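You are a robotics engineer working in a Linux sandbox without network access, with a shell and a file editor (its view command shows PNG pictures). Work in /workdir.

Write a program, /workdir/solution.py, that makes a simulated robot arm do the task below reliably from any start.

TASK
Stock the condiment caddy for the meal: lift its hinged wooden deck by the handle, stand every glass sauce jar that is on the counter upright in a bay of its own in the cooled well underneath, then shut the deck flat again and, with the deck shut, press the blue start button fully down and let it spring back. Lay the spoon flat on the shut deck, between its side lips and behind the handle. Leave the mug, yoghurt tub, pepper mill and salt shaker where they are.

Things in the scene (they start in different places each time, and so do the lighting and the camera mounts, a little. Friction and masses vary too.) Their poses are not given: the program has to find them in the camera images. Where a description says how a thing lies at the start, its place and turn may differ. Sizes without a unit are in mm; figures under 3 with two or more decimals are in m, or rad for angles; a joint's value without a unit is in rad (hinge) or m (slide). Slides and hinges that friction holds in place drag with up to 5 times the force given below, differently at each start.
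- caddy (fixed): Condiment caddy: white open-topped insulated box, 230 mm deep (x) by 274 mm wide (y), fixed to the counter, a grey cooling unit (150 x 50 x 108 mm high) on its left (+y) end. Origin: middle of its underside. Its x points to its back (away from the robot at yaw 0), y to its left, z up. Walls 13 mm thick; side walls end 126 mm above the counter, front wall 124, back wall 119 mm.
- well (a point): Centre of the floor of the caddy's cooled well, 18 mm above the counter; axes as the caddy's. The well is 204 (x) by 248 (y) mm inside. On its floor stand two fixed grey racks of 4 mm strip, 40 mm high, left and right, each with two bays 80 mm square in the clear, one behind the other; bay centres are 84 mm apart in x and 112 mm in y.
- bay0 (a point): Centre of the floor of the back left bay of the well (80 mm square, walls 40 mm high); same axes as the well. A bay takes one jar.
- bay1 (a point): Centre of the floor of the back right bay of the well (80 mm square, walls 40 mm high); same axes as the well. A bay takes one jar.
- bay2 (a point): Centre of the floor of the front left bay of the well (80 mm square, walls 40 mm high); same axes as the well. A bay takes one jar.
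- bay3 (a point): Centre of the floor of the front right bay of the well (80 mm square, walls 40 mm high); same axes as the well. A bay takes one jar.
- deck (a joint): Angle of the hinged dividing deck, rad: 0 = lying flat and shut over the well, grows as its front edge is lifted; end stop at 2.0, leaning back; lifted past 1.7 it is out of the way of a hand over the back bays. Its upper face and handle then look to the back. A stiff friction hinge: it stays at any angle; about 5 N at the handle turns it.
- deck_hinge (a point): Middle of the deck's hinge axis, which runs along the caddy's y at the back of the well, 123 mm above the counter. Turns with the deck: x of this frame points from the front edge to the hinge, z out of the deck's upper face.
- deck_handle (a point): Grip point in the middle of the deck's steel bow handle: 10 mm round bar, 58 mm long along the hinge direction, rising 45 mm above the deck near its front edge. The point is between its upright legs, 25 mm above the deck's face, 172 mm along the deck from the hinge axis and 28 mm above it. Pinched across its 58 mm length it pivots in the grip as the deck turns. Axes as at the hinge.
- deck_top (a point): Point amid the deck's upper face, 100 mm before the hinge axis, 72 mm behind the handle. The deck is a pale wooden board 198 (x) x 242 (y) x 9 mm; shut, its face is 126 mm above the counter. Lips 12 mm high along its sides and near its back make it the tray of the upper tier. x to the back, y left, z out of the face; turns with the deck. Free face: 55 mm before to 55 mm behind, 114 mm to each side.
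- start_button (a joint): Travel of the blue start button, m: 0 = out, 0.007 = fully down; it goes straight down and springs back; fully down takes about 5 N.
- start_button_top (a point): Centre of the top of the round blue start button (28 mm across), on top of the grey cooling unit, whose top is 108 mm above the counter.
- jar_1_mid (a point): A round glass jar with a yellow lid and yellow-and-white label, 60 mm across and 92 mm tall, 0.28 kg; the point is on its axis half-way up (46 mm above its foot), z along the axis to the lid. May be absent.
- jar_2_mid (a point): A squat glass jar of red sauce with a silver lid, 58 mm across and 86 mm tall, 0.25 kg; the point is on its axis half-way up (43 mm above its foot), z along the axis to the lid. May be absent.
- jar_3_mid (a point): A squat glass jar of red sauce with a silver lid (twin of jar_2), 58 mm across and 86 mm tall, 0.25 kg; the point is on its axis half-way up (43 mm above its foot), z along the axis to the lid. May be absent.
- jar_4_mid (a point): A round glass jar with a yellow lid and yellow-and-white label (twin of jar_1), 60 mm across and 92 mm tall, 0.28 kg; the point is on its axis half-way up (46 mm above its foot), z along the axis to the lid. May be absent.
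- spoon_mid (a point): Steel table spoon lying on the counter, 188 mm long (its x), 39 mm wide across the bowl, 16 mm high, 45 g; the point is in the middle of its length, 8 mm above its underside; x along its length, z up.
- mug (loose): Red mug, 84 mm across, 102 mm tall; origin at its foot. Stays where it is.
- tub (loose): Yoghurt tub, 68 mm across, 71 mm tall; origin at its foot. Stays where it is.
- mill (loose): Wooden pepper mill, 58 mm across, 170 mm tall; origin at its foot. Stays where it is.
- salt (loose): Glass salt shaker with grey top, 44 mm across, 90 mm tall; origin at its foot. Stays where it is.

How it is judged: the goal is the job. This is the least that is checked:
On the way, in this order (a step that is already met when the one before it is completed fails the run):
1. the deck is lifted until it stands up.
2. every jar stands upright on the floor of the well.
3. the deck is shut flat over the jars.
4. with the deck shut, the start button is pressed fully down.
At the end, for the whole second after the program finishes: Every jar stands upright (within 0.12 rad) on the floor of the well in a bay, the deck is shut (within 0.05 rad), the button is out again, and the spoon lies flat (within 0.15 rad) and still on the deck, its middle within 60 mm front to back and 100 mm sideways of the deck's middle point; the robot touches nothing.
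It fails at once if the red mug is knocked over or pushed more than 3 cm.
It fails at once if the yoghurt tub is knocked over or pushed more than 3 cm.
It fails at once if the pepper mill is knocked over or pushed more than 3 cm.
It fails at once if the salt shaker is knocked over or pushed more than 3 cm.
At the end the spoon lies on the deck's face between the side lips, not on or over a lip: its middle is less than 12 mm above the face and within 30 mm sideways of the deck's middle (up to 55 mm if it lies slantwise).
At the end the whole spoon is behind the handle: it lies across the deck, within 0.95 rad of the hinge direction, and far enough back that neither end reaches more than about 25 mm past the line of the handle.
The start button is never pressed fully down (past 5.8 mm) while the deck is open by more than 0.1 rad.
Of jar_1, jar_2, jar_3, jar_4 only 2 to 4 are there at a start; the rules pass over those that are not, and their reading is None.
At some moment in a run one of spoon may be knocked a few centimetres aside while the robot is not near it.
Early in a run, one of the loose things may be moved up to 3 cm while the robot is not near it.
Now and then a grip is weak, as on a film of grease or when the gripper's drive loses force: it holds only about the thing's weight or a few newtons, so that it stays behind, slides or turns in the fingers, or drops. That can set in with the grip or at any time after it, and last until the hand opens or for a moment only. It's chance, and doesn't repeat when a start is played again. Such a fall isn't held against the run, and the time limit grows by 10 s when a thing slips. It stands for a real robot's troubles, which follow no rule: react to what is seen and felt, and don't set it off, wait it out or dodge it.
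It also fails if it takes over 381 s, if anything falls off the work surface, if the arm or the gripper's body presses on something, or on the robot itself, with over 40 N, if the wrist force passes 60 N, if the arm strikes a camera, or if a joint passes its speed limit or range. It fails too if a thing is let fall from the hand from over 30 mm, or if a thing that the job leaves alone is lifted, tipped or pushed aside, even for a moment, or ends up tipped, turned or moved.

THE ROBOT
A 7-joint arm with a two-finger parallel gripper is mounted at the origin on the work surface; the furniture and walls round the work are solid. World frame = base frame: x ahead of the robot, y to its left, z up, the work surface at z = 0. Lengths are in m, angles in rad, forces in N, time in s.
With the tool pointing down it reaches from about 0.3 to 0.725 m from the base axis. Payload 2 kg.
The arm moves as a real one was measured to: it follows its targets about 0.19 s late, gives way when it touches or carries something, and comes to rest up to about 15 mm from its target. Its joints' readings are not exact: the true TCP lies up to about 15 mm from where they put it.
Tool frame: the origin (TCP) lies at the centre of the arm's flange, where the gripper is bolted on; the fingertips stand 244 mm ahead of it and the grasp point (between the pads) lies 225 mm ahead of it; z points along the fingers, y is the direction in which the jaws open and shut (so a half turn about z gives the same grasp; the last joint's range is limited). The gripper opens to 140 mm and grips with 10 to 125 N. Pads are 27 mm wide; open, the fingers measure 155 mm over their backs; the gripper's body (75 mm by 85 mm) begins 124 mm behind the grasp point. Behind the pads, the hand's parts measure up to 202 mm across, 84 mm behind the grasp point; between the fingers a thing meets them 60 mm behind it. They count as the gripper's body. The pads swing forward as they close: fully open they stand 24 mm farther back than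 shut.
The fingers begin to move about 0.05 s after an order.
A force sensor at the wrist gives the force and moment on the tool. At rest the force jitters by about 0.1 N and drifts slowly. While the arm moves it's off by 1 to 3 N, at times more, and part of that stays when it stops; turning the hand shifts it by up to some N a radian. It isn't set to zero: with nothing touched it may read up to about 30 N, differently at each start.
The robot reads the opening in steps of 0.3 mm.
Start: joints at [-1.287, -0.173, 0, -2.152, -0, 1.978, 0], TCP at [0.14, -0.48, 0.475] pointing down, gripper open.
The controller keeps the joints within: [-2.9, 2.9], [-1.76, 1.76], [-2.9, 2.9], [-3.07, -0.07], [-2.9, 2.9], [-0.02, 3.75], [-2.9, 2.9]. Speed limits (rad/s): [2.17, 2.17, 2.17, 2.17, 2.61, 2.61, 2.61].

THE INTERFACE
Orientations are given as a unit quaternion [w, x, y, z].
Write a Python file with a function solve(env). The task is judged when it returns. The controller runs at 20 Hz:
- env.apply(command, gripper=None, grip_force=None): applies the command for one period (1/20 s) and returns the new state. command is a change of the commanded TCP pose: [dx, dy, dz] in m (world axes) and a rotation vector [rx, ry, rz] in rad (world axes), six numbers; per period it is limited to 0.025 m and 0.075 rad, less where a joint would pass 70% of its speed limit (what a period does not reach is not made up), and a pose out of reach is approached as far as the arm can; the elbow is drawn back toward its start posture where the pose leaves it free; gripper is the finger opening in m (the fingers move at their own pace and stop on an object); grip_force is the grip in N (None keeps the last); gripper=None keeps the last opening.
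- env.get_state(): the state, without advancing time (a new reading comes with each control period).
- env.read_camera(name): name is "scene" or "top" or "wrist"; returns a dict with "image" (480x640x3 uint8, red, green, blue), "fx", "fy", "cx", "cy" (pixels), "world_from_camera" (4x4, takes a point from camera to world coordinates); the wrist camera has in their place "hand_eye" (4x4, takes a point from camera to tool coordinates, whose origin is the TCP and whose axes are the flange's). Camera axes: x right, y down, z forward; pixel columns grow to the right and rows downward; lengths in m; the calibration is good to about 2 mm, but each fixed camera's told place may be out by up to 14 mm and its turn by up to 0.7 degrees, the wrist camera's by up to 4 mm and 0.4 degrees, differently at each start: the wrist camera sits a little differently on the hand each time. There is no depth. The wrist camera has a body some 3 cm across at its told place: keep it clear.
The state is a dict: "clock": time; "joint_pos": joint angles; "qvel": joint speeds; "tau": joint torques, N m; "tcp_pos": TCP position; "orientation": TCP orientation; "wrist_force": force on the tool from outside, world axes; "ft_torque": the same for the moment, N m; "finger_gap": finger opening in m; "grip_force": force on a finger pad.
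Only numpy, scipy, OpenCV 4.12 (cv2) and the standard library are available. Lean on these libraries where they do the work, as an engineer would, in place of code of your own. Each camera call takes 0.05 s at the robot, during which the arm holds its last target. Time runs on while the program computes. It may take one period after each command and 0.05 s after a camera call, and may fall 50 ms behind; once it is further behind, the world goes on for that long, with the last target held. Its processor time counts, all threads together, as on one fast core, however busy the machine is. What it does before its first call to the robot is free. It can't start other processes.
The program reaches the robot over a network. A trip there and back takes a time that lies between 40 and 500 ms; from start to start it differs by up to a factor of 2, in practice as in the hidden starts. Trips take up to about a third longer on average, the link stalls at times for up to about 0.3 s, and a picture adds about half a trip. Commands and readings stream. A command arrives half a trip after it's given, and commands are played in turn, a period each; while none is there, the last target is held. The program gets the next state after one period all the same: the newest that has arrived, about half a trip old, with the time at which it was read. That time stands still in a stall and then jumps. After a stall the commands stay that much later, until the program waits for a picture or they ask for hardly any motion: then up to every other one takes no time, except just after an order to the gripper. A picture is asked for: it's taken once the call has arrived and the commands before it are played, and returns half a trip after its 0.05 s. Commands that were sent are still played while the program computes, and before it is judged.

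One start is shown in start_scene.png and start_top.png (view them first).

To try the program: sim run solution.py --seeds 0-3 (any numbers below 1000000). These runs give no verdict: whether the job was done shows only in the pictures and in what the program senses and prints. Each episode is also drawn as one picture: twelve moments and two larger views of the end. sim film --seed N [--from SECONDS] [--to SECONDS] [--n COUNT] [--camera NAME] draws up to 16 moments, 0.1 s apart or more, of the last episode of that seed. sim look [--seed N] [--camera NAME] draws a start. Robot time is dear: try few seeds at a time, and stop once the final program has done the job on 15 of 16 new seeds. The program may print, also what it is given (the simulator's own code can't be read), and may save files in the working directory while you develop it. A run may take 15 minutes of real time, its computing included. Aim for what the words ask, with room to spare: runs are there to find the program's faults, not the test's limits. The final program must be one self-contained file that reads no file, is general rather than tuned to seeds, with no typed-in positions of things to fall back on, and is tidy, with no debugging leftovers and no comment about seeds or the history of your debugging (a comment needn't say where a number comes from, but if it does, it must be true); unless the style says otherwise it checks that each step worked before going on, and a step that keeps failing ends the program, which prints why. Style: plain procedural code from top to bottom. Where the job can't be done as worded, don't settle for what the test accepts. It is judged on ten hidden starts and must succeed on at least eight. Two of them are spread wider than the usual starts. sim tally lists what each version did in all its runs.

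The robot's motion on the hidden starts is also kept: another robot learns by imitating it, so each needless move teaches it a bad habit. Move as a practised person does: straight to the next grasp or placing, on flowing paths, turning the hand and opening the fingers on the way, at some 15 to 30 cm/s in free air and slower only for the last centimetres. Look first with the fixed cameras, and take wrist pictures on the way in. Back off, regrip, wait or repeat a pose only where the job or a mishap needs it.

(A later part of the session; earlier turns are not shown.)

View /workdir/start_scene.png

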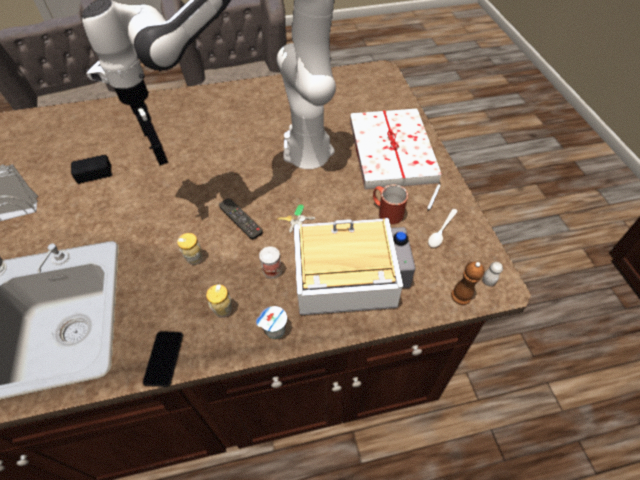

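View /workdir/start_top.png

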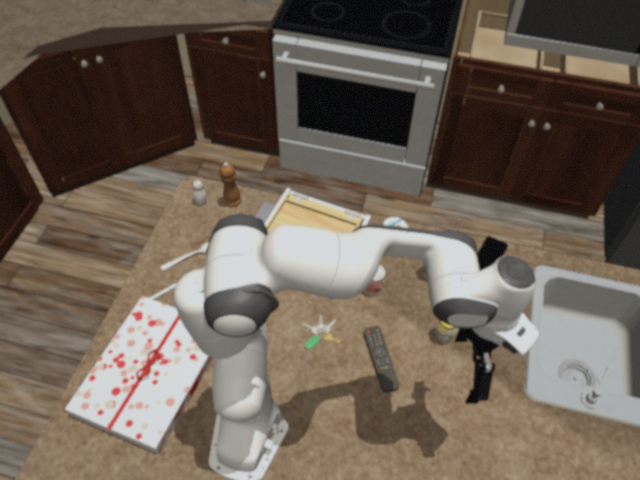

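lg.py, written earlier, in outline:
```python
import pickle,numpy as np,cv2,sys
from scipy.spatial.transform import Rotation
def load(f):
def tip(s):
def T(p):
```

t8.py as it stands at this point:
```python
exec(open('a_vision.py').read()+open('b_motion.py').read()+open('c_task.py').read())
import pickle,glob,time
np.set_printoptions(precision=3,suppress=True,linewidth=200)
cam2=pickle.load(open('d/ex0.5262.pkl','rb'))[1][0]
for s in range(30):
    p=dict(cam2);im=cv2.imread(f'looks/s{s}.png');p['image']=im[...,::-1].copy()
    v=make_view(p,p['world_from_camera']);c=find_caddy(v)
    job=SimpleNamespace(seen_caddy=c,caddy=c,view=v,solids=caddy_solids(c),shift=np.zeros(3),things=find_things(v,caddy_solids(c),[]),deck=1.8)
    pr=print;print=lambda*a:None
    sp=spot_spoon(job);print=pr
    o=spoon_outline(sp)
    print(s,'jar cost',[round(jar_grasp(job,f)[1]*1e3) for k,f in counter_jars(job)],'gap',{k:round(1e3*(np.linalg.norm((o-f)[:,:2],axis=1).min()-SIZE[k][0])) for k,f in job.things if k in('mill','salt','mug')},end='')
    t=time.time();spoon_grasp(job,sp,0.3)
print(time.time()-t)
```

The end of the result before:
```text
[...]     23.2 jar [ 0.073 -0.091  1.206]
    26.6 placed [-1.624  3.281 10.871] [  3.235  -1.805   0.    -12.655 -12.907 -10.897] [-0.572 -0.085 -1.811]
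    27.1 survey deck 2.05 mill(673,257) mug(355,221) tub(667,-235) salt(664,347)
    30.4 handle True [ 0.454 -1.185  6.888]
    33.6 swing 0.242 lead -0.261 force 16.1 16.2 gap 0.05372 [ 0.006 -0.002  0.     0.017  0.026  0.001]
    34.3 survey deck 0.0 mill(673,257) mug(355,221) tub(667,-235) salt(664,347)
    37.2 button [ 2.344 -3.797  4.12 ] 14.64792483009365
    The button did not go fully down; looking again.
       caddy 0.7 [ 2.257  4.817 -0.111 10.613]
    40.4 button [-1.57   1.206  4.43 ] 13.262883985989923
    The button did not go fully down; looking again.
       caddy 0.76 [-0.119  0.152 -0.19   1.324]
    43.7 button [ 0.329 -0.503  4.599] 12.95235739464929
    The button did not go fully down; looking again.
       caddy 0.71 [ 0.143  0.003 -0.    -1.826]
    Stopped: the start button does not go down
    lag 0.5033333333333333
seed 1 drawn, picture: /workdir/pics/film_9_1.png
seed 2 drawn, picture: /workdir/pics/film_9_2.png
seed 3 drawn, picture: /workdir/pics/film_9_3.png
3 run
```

```bash
cd /workdir; python3 lg.py d/r19879.17.pkl 29 33 2; python3 lg.py d/r19879.17.pkl 15.5 18.4 2; python3 lg.py d/r19879.37.pkl 36 37.6 2; cat > t9.py <<'E'
exec(open('a_vision.py').read())
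from lg import *
ims=[]
for f in ('d/r19879.17.pkl','d/r19879.13.pkl','d/r19879.37.pkl'):
    log,pics=load(f);S=[p for p in pics if p['name']=='scene']
    v=make_view(S[0],T(S[0]));c=find_caddy(v)
    for p in S[1:3]:
        v=make_view(p,T(p));a=deck_angle(v,c);col=colours(v)
        im=cv2.resize(p['image'][190:340,260:440,::-1],None,fx=3,fy=3,interpolation=cv2.INTER_CUBIC)
        for an,k in ((a,(0,255,0)),):
            cv2.polylines(im,[((project(v,deck_corners(c,an))[[0,1,3,2]]-(260,190))*3+1).round().astype('i4')],True,k)
        ims+=[im,cv2.resize(np.dstack([(col.deck*255).astype('u1')]*3)[190:340,260:440],None,fx=3,fy=3)]
    c=None
    for p in pics[2:]:
        if p['name']!='wrist':continue
        v=make_view(p,T(p))
        if c is None: c=fit_caddy(v,find_caddy(make_view(S[0],T(S[0]))),np.array([.02,.02,.01,.05]),(36,10,3),dark(v))[0]
        q,m=fit_caddy(v,c,np.array([.01,.01,.005,.03]),(15,3),dark(v))
        (a,ra),(b,rb)=tip(p['s0']),tip(p['s'])
        print(round(p['s']['clock'],1),round(p['s']['clock']-p['s0']['clock'],2),q*1e3,round(m,2),'ds',(b-a)*1e3,(rb*ra.inv()).as_rotvec()*1e3,'qvel',p['s']['qvel']*1e2)
sheet(ims,4)
E
python3 t9.py
```

View /workdir/m.png

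```text
  29.07 ref [698.   27.5 343.3] at [609.7  -3.7 344.5] tilt [14.5 -3.2] trim [ 2.7 -2.4  0. ] F [1.  2.1 0.9] 87.8 0.0 
  29.17 ref [710.5  32.4 334.5] at [624.7   2.3 351.4] tilt [17.8 -2.8] trim [ 2.7 -2.4  0. ] F [-0.1  3.3  1.4] 87.8 0.0 
  29.27 ref [715.5  34.3 322. ] at [644.    9.5 353.6] tilt [23.8 -2.2] trim [ 2.7 -2.4  0. ] F [-0.2  2.2 -0.2] 87.8 0.0 
  29.37 ref [715.7  34.6 308.5] at [665.1  17.6 349.7] tilt [39.6  0.1] trim [ 2.7 -2.4  0. ] F [1.3 4.2 0.7] 87.8 0.0 
  29.46 ref [714.5  34.4 296.7] at [683.1  24.6 342.7] tilt [60.6  2.6] trim [ 2.7 -2.4  0. ] F [1.6 3.4 0.9] 87.8 0.0 
  29.57 ref [713.   34.2 286.4] at [699.4  31.5 332.4] tilt [80.7  5. ] trim [ 2.7 -2.4  0. ] F [ 2.7  3.2 -0.2] 87.8 0.0 
  29.66 ref [711.6  34.1 277.5] at [705.8  34.7 322. ] tilt [81.   5.6] trim [ 2.7 -2.4  0. ] F [ 2.4  3.6 -0.2] 87.8 0.0 
  29.77 ref [710.8  34.  270.1] at [707.4  35.3 308.7] tilt [66.5  4.5] trim [ 4.3 -2.5  0. ] F [-0.4  3.3  0.2] 87.8 0.0 
  29.87 ref [710.5  33.9 264.9] at [707.5  34.4 296.9] tilt [50.6  2.7] trim [ 5.9 -2.7  0. ] F [1.6 3.7 1.9] 87.8 0.0 
  29.98 ref [710.5  33.9 262.1] at [707.5  33.2 285.5] tilt [35.4  0.8] trim [ 6.6 -2.5  0. ] F [ 1.   3.5 -0.2] 87.8 0.0 
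  30.07 ref [710.5  33.9 261. ] at [707.8  32.5 276.5] tilt [23.8 -1. ] trim [ 6.8 -2.3  0. ] F [1.5 2.6 0.5] 87.8 0.0 
  30.17 ref [710.5  33.9 261. ] at [708.9  32.1 269.7] tilt [16.4 -2.5] trim [ 6.7 -1.8  0. ] F [ 0.5  3.  -0.5] 87.8 0.0 
  30.27 ref [710.5  33.9 261. ] at [710.4  31.7 263.5] tilt [10.4 -4.3] trim [ 6.6 -1.5  0. ] F [ 1.1  2.9 -0.2] 87.8 0.0 0.0
  30.36 ref [710.5  33.9 261. ] at [711.2  31.4 260.4] tilt [ 7.4 -5.6] trim [ 6.6 -1.5  0. ] F [ 1.5  3.1 -0.2] 87.8 0.0 
  30.47 ref [710.1  33.9 259.7] at [712.2  31.3 258.8] tilt [ 6.6 -7.3] trim [ 6.6 -1.5  0. ] F [ 1.5  3.1 -0.2] 87.8 0.0 
  30.57 ref [704.1  33.1 262.4] at [713.5  31.3 259. ] tilt [ 8.7 -8.7] trim [ 6.6 -1.5  0. ] F [ 1.4  2.9 -0.1] 76.2 0.0 
  30.68 ref [693.1  31.8 266.7] at [714.3  34.  260. ] tilt [10.5 -4.6] trim [ 6.6 -1.5  0. ] F [-0.4  1.3  0.3] 53.7 64.6 
  30.77 ref [677.6  29.9 271.3] at [714.3  33.7 260. ] tilt [10.7 -6.3] trim [ 6.6 -1.5  0. ] F [-1.4  3.7  1.4] 53.4 64.4 
  30.87 ref [661.3  27.9 274.4] at [714.3  33.7 260. ] tilt [10.7 -6.8] trim [ 6.6 -1.5  0. ] F [-1.2  3.9  2. ] 53.4 64.4 
  30.98 ref [644.7  25.8 276. ] at [714.1  33.6 260.1] tilt [10.6 -7. ] trim [ 6.6 -1.5  0. ] F [ 4.6  4.7 -1.9] 53.4 64.9 
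  31.07 ref [628.1  23.8 276.5] at [712.5  33.4 260.9] tilt [12.3 -6.8] trim [ 6.6 -1.5  0. ] F [ 5.8  4.5 -2.3] 53.4 65.2 
  31.14 ref [611.5  21.8 275.9] at [708.9  32.9 262.3] tilt [13.1 -7.1] trim [ 6.6 -1.5  0. ] F [ 4.9  4.  -3.1] 53.4 65.3 
  31.27 ref [594.9  19.7 273.7] at [696.1  31.1 266.5] tilt [11.7 -8.9] trim [ 6.6 -1.5  0. ] F [ 6.   4.2 -2.7] 53.4 65.4 
  31.37 ref [578.6  17.7 269.8] at [682.2  29.2 269.7] tilt [ 10.  -10.6] trim [ 6.6 -1.5  0. ] F [ 4.9  4.4 -1.6] 53.4 65.4 
  31.47 ref [562.7  15.8 264.1] at [667.   27.2 272. ] tilt [  9.  -11.6] trim [ 6.6 -1.5  0. ] F [ 4.9  4.4 -2.9] 53.4 65.2 
  31.57 ref [547.6  13.9 256.1] at [650.9  24.9 273.1] tilt [  7.4 -12.9] trim [ 6.6 -1.5  0. ] F [ 5.5  4.5 -2.9] 53.4 66.0 
  31.67 ref [533.3  12.2 246.9] at [634.6  22.7 272.6] tilt [  6.1 -13.9] trim [ 6.6 -1.5  0. ] F [ 6.1  3.9 -3.8] 53.4 66.7 
  31.77 ref [519.9  10.5 236.3] at [617.   20.4 270.4] tilt [  5.4 -14. ] trim [ 6.6 -1.5  0. ] F [ 5.6  3.5 -1. ] 53.4 67.1 
  31.87 ref [507.6   9.  224.5] at [602.3  18.5 266.9] tilt [  4.9 -13.4] trim [ 6.6 -1.5  0. ] F [5.7 4.3 0.5] 53.4 66.8 
  31.96 ref [496.5   7.6 211.5] at [587.6  16.6 262. ] tilt [  4.2 -12.3] trim [ 6.6 -1.5  0. ] F [4.4 5.4 0. ] 53.4 65.4 
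  32.07 ref [486.8   6.5 197.4] at [570.4  14.5 254.2] tilt [  2.4 -10.3] trim [ 6.6 -1.5  0. ] F [ 4.6  4.7 -0.3] 53.1 64.5 
  32.17 ref [478.8   5.5 182.1] at [555.1  12.8 244.8] tilt [ 0.1 -8.1] trim [ 6.6 -1.5  0. ] F [5.1 3.9 0.8] 52.1 62.4 
  32.27 ref [475.1   5.  174.5] at [540.6  11.5 231.9] tilt [-4.1 -5.5] trim [ 6.6 -1.5  0. ] F [1.7 5.4 1.2] 19.9 1.6 0.088
P 32.83 ref [475.1   5.  175. ] at [493.    3.2 171.9] tilt [ 0.2 -5.6] trim [ 6.6 -1.5  0. ] F [0.4 2.8 0.2] 78.7 0.0 
  32.88 ref [475.1   5.  176.1] at [490.9   3.5 171.5] tilt [-1.1 -5.8] trim [ 3.5 -1.2  0. ] F [0.6 3.3 0.7] 87.5 0.0 
  32.98 ref [475.1   5.  181.6] at [488.7   3.7 171.6] tilt [-1.3 -6. ] trim [-0.2 -0.8  0. ] F [0.2 3.1 0.7] 87.8 0.0 
  15.53 ref [590.9 -39.  206.1] at [ 601.9 -103.5  210.9] tilt [-16.8  43.5] trim [3.5 1.7 0. ] F [ 0.1  3.8 -2.4] 55.3 50.2 
  15.63 ref [590.8 -38.1 203. ] at [599.5 -76.2 210.6] tilt [-18.3  42. ] trim [3.5 1.7 0. ] F [-0.2  2.9 -2.9] 55.3 50.2 
  15.74 ref [590.8 -38.1 202. ] at [597.5 -50.9 209. ] tilt [-17.4  39.5] trim [3.5 1.7 0. ] F [ 0.5  5.9 -3.6] 55.3 50.2 
  15.84 ref [590.8 -38.1 202. ] at [596.  -35.9 206.2] tilt [-15.6  37.1] trim [3.5 1.7 0. ] F [ 0.2  4.  -2.9] 55.3 50.2 
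P 16.36 ref [590.8 -38.1 201.4] at [594.3 -33.1 194.1] tilt [-7.5 33.6] trim [3.5 1.7 0. ] F [ 0.6  2.7 -2.7] 55.3 50.2 
  16.45 ref [590.7 -38.6 197.9] at [594.4 -33.3 194.4] tilt [-6.9 33.5] trim [2.2 0.2 0. ] F [ 0.8  2.7 -2.6] 55.3 50.2 
  16.55 ref [590.5 -39.6 188.9] at [594.5 -33.1 194.6] tilt [-6.5 33.4] trim [ 1.3 -0.8  0. ] F [ 0.4  3.  -2.7] 55.3 50.2 
  16.65 ref [590.1 -41.2 174.6] at [594.5 -33.  194.7] tilt [-6.2 33.3] trim [ 0.7 -1.6  0. ] F [ 0.6  2.9 -2.3] 55.3 50.2 
  16.76 ref [589.7 -43.1 157.8] at [595.  -33.8 193.7] tilt [-3.7 29.6] trim [ 0.3 -2.1  0. ] F [ 0.6  2.9 -1.7] 55.3 50.2 
  16.84 ref [589.3 -44.5 141.9] at [595.2 -35.2 190.7] tilt [-0.4 24. ] trim [-0.4 -2.4  0. ] F [ 1.4  3.1 -2.4] 55.3 50.2 
  16.95 ref [589.1 -45.3 128.1] at [594.5 -37.1 182.5] tilt [ 3.4 16.9] trim [-1.1 -2.6  0. ] F [ 0.8  2.7 -0.6] 55.3 50.2 
  17.05 ref [589.1 -45.6 116.2] at [592.5 -39.1 171.5] tilt [ 6.5 11.4] trim [-1.5 -2.9  0. ] F [ 1.1  3.1 -2.1] 55.3 50.2 
  17.15 ref [589.  -45.6 105.1] at [589.9 -41.5 157.2] tilt [8.2 6.9] trim [-1.4 -3.1  0. ] F [ 1.6  4.1 -2.7] 55.3 50.2 
  17.25 ref [589.  -45.6  94.4] at [587.3 -43.7 141.3] tilt [7.2 3.8] trim [-0.9 -3.3  0. ] F [ 0.3  2.6 -3.7] 55.3 50.2 
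  17.35 ref [589.  -45.6  84.9] at [585.1 -45.1 126.1] tilt [4.6 1.8] trim [-0.1 -3.3  0. ] F [ 0.6  2.  -4.7] 55.3 50.2 
  17.44 ref [589.  -45.6  76.9] at [583.8 -45.7 113.9] tilt [2.2 0.6] trim [ 1.  -3.2  0. ] F [ 0.4  2.6 -2.7] 55.3 50.2 
  17.55 ref [589.  -45.6  70.5] at [583.4 -45.8 101.7] tilt [ 0.4 -0.1] trim [ 1.9 -3.1  0. ] F [ 1.   3.6 -4. ] 55.3 50.2 
  17.64 ref [589.  -45.6  65.8] at [583.7 -45.8  92.6] tilt [-0.2 -0.4] trim [ 2.6 -3.1  0. ] F [-0.1  2.9 -3.2] 55.3 50.2 
  17.76 ref [589.  -45.6  63.1] at [584.5 -45.6  82. ] tilt [-0.5 -0.5] trim [ 3.2 -3.1  0. ] F [ 0.6  3.1 -2.6] 55.3 50.2 
  17.86 ref [589.  -45.6  61.9] at [585.4 -45.5  74.1] tilt [-0.7 -0.5] trim [ 3.7 -3.2  0. ] F [ 2.3  3.1 -2.1] 55.3 50.2 
  17.95 ref [589.  -45.6  61.9] at [586.1 -45.9  72. ] tilt [-0.2 -1.6] trim [ 4.1 -3.1  0. ] F [-2.3  2.8  5.8] 55.3 49.8 0.078
  36.06 ref [478.  129.9 143.8] at [470.1 102.  197.6] tilt [  5.7 -29.8] trim [ 3.1 -2.1  0. ] F [-0.3  1.9  1.6] 0.0 0.0 
  36.15 ref [478.  129.9 134.9] at [472.1 115.4 190.1] tilt [  3.8 -28.1] trim [ 3.1 -2.1  0. ] F [-1.   1.8  0. ] 0.0 0.0 
  36.25 ref [478.  129.9 128.8] at [474.6 122.6 179.7] tilt [  0.3 -24.8] trim [ 3.3 -1.8  0. ] F [-1.   1.8 -0.1] 0.0 0.0 
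  36.36 ref [478.  129.9 124.3] at [478.1 125.1 167.3] tilt [ -3.5 -20.8] trim [ 3.9 -0.1  0. ] F [ 0.1  0.4 -0.1] 0.0 0.0 
  36.44 ref [478.  129.9 120.3] at [479.9 125.6 157. ] tilt [ -6.2 -18. ] trim [3.5 0.7 0. ] F [-1.  -0.9 -0.4] 0.0 0.0 
  36.55 ref [478.  129.9 116.3] at [480.5 125.6 144.2] tilt [-10.2 -15.1] trim [2.7 1.1 0. ] F [-0.6 -0.  -1.1] 0.0 0.0 
  36.65 ref [478.  129.9 112.3] at [480.3 125.8 134.9] tilt [-13.4 -13.1] trim [2.  1.5 0. ] F [-1.3 -0.  -0.4] 0.0 0.0 
  36.77 ref [478.  129.9 108.3] at [480.4 125.9 129. ] tilt [-14.8 -11.4] trim [1.7 1.7 0. ] F [-1.9 -0.7  2.4] -0.0 1.7 
  36.85 ref [478.  129.9 104.3] at [480.3 126.  127.7] tilt [-14.1 -10.8] trim [1.7 2.4 0. ] F [-2.9 -1.1  3.6] -0.0 2.0 
  36.95 ref [478.  129.9 100.3] at [480.3 126.  126.3] tilt [-11.9  -9.9] trim [1.5 3.  0. ] F [-2.2 -1.1  4.7] -0.0 2.6 
  37.05 ref [478.  129.9  96.9] at [480.4 126.1 126. ] tilt [-10.2  -9.2] trim [1.2 3.6 0. ] F [-4.3 -2.4 11.2] -0.0 5.9 
  37.16 ref [478.  129.9  95.8] at [480.4 126.1 125.9] tilt [-8.2 -8.6] trim [0.8 4.1 0. ] F [-5.  -2.5 14.2] -0.0 7.3 
  37.26 ref [478.  129.9  98. ] at [480.4 126.2 125.8] tilt [-5.1 -7.9] trim [0.4 4.5 0. ] F [-5.5 -2.6 16.2] -0.0 8.3 
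  37.36 ref [478.  129.9 105.5] at [480.3 126.2 125.8] tilt [-1.5 -7.1] trim [0. 5. 0.] F [-5.9 -3.2 19.2] -0.0 9.5 
  37.46 ref [478.  129.9 120. ] at [480.3 126.2 125.7] tilt [ 2.1 -6.2] trim [-0.2  5.5  0. ] F [-6.5 -3.5 20.6] -0.0 10.2 
  37.55 ref [478.  129.9 140. ] at [480.3 126.2 125.7] tilt [ 4.9 -5.5] trim [-0.4  6.   0. ] F [-6.  -3.7 19.8] -0.0 10.1 
3.7 0.38 [544.7  11.8   1.  143.9] 0.87 ds [24.2 36.2 -4. ] [20.8  9.5 93.6] qvel [ 7.4  7.4 -8.3  4.3 -3.6 -0.3 -0.4]
11.8 0.38 [545.3   7.8   0.4 134.1] 1.0 ds [  0.   -3.9 -14.2] [3.1 1.6 3.8] qvel [-0.2  0.1  1.1  0.2  0.1  0.5  0.1]
16.3 0.37 [540.6   5.5  -3.6 121.5] 0.74 ds [ -1.4  -1.  -10.2] [-2.3 -5.  -7.7] qvel [ 0.1  0.1 -1.7 -0.1 -0.1  0.2 -0.1]
21.4 0.38 [535.4   8.1  -0.  137.1] 0.91 ds [  0.5  -3.8 -11.1] [5.2 6.7 7.9] qvel [-1.6 -0.2  4.2  0.6 -0.  -0.  -0.1]
40.9 0.41 [542.4  11.    8.4 134. ] 1.0 ds [ 1.8  0.5 40.1] [  2.  -13.9  -0.5] qvel [ 1.6  0.  -1.9  0.2  0.3 -1.6  0.1]
44.8 0.38 [550.6  17.3   4.3 138.8] 0.78 ds [27.5 27.5 -7.9] [ -8.6 -17.3  40.3] qvel [-0.1  4.2 -0.2  5.8 -0.8  0.1 -0.7]
3.6 0.35 [ 534.4  -22.7    3.2 -128.5] 0.78 ds [14.3 22.1 -3.4] [21.1  9.  43.5] qvel [  8.5   5.6 -10.5   2.4  -3.4   0.1   0.1]
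11.6 0.39 [ 529.1  -23.    -1.7 -125.7] 0.94 ds [ -5.1  -0.4 -13.7] [ 2.6 -0.6  4.2] qvel [-0.4 -0.2  1.4  0.1  0.4  0.9 -0. ]
16.7 0.34 [ 531.4  -25.4    1.3 -137.2] 0.87 ds [ 0.4  1.3 -7.9] [ 3.6 -2.8 -8.5] qvel [ 4.2  1.  -7.   0.   0.1  0.6  0. ]
22.2 0.4 [ 527.3  -25.1    2.6 -126. ] 1.0 ds [  0.3  -6.3 -11.3] [3.1 9.9 7.3] qvel [-5.8  0.   7.3  0.8  0.2 -0.1 -0.1]
30.4 0.32 [ 529.   -26.     2.6 -124.2] 0.85 ds [  9.6  -5.6 -14. ] [ 3.   6.1 34. ] qvel [-0.1  0.9  0.9  2.4 -0.  -0.1 -1.5]
39.9 0.52 [ 534.   -25.9    2.8 -125.6] 1.0 ds [ 20.5 -31.2 -20.3] [-2.5  0.6  5.7] qvel [-0.7 -0.2  2.8  2.   0.2 -0.1  0.2]
58.0 0.34 [ 534.4  -22.5    3.3 -128.5] 0.0 ds [ 8.9 28.8 -3.5] [-0.3  6.3 36.8] qvel [ 0.7  5.7 -2.3  7.9  0.1 -3.3 -1.8]
3.9 0.47 [528.6 -24.9   1.1  29.3] 0.8 ds [26.4 39.8 -4.1] [29.6  6.1 96.3] qvel [ 4.5  3.8 -7.3  1.7 -1.5 -0.  -1.6]
12.2 0.5 [523.  -29.7   0.4  22.5] 0.97 ds [ -3.5 -13.1 -26.5] [3.8 2.5 1.4] qvel [-0.   0.1  0.5  0.  -0.2  0.6 -0. ]
16.7 0.46 [524.3 -31.7  -4.3   7.6] 0.8 ds [ -4.3   9.6 -13.9] [-4.6 -8.1 -8.1] qvel [ 0.1 -0.  -1.5 -0.2 -0.2  0.4 -0.3]
21.6 0.45 [521.2 -27.8   1.1  27.9] 0.95 ds [ -0.6  -6.  -11.6] [3.6 5.6 8.1] qvel [-0.4  0.1  1.8  0.7 -0.   0.   0.2]
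38.6 0.5 [526.9 -24.2  10.3  17.9] 0.92 ds [ 2.   2.1 48.6] [  1.8 -13.8   0.1] qvel [ 0.9  0.1 -1.2 -0.1 -0.  -0.3 -0. ]
42.0 0.48 [526.8 -23.9   8.5  20.1] 0.92 ds [ 1.5  0.  38.3] [  2.4 -12.1  -0.5] qvel [ 0.5 -0.2 -0.4  0.1 -0.  -0.9  0. ]
45.2 0.45 [527.  -25.   10.1  17.7] 0.94 ds [ 2.2  1.5 45.1] [  3.1 -14.1   2. ] qvel [ 0.1 -0.4 -0.  -0.4 -0.1 -1.7 -0.1]
```

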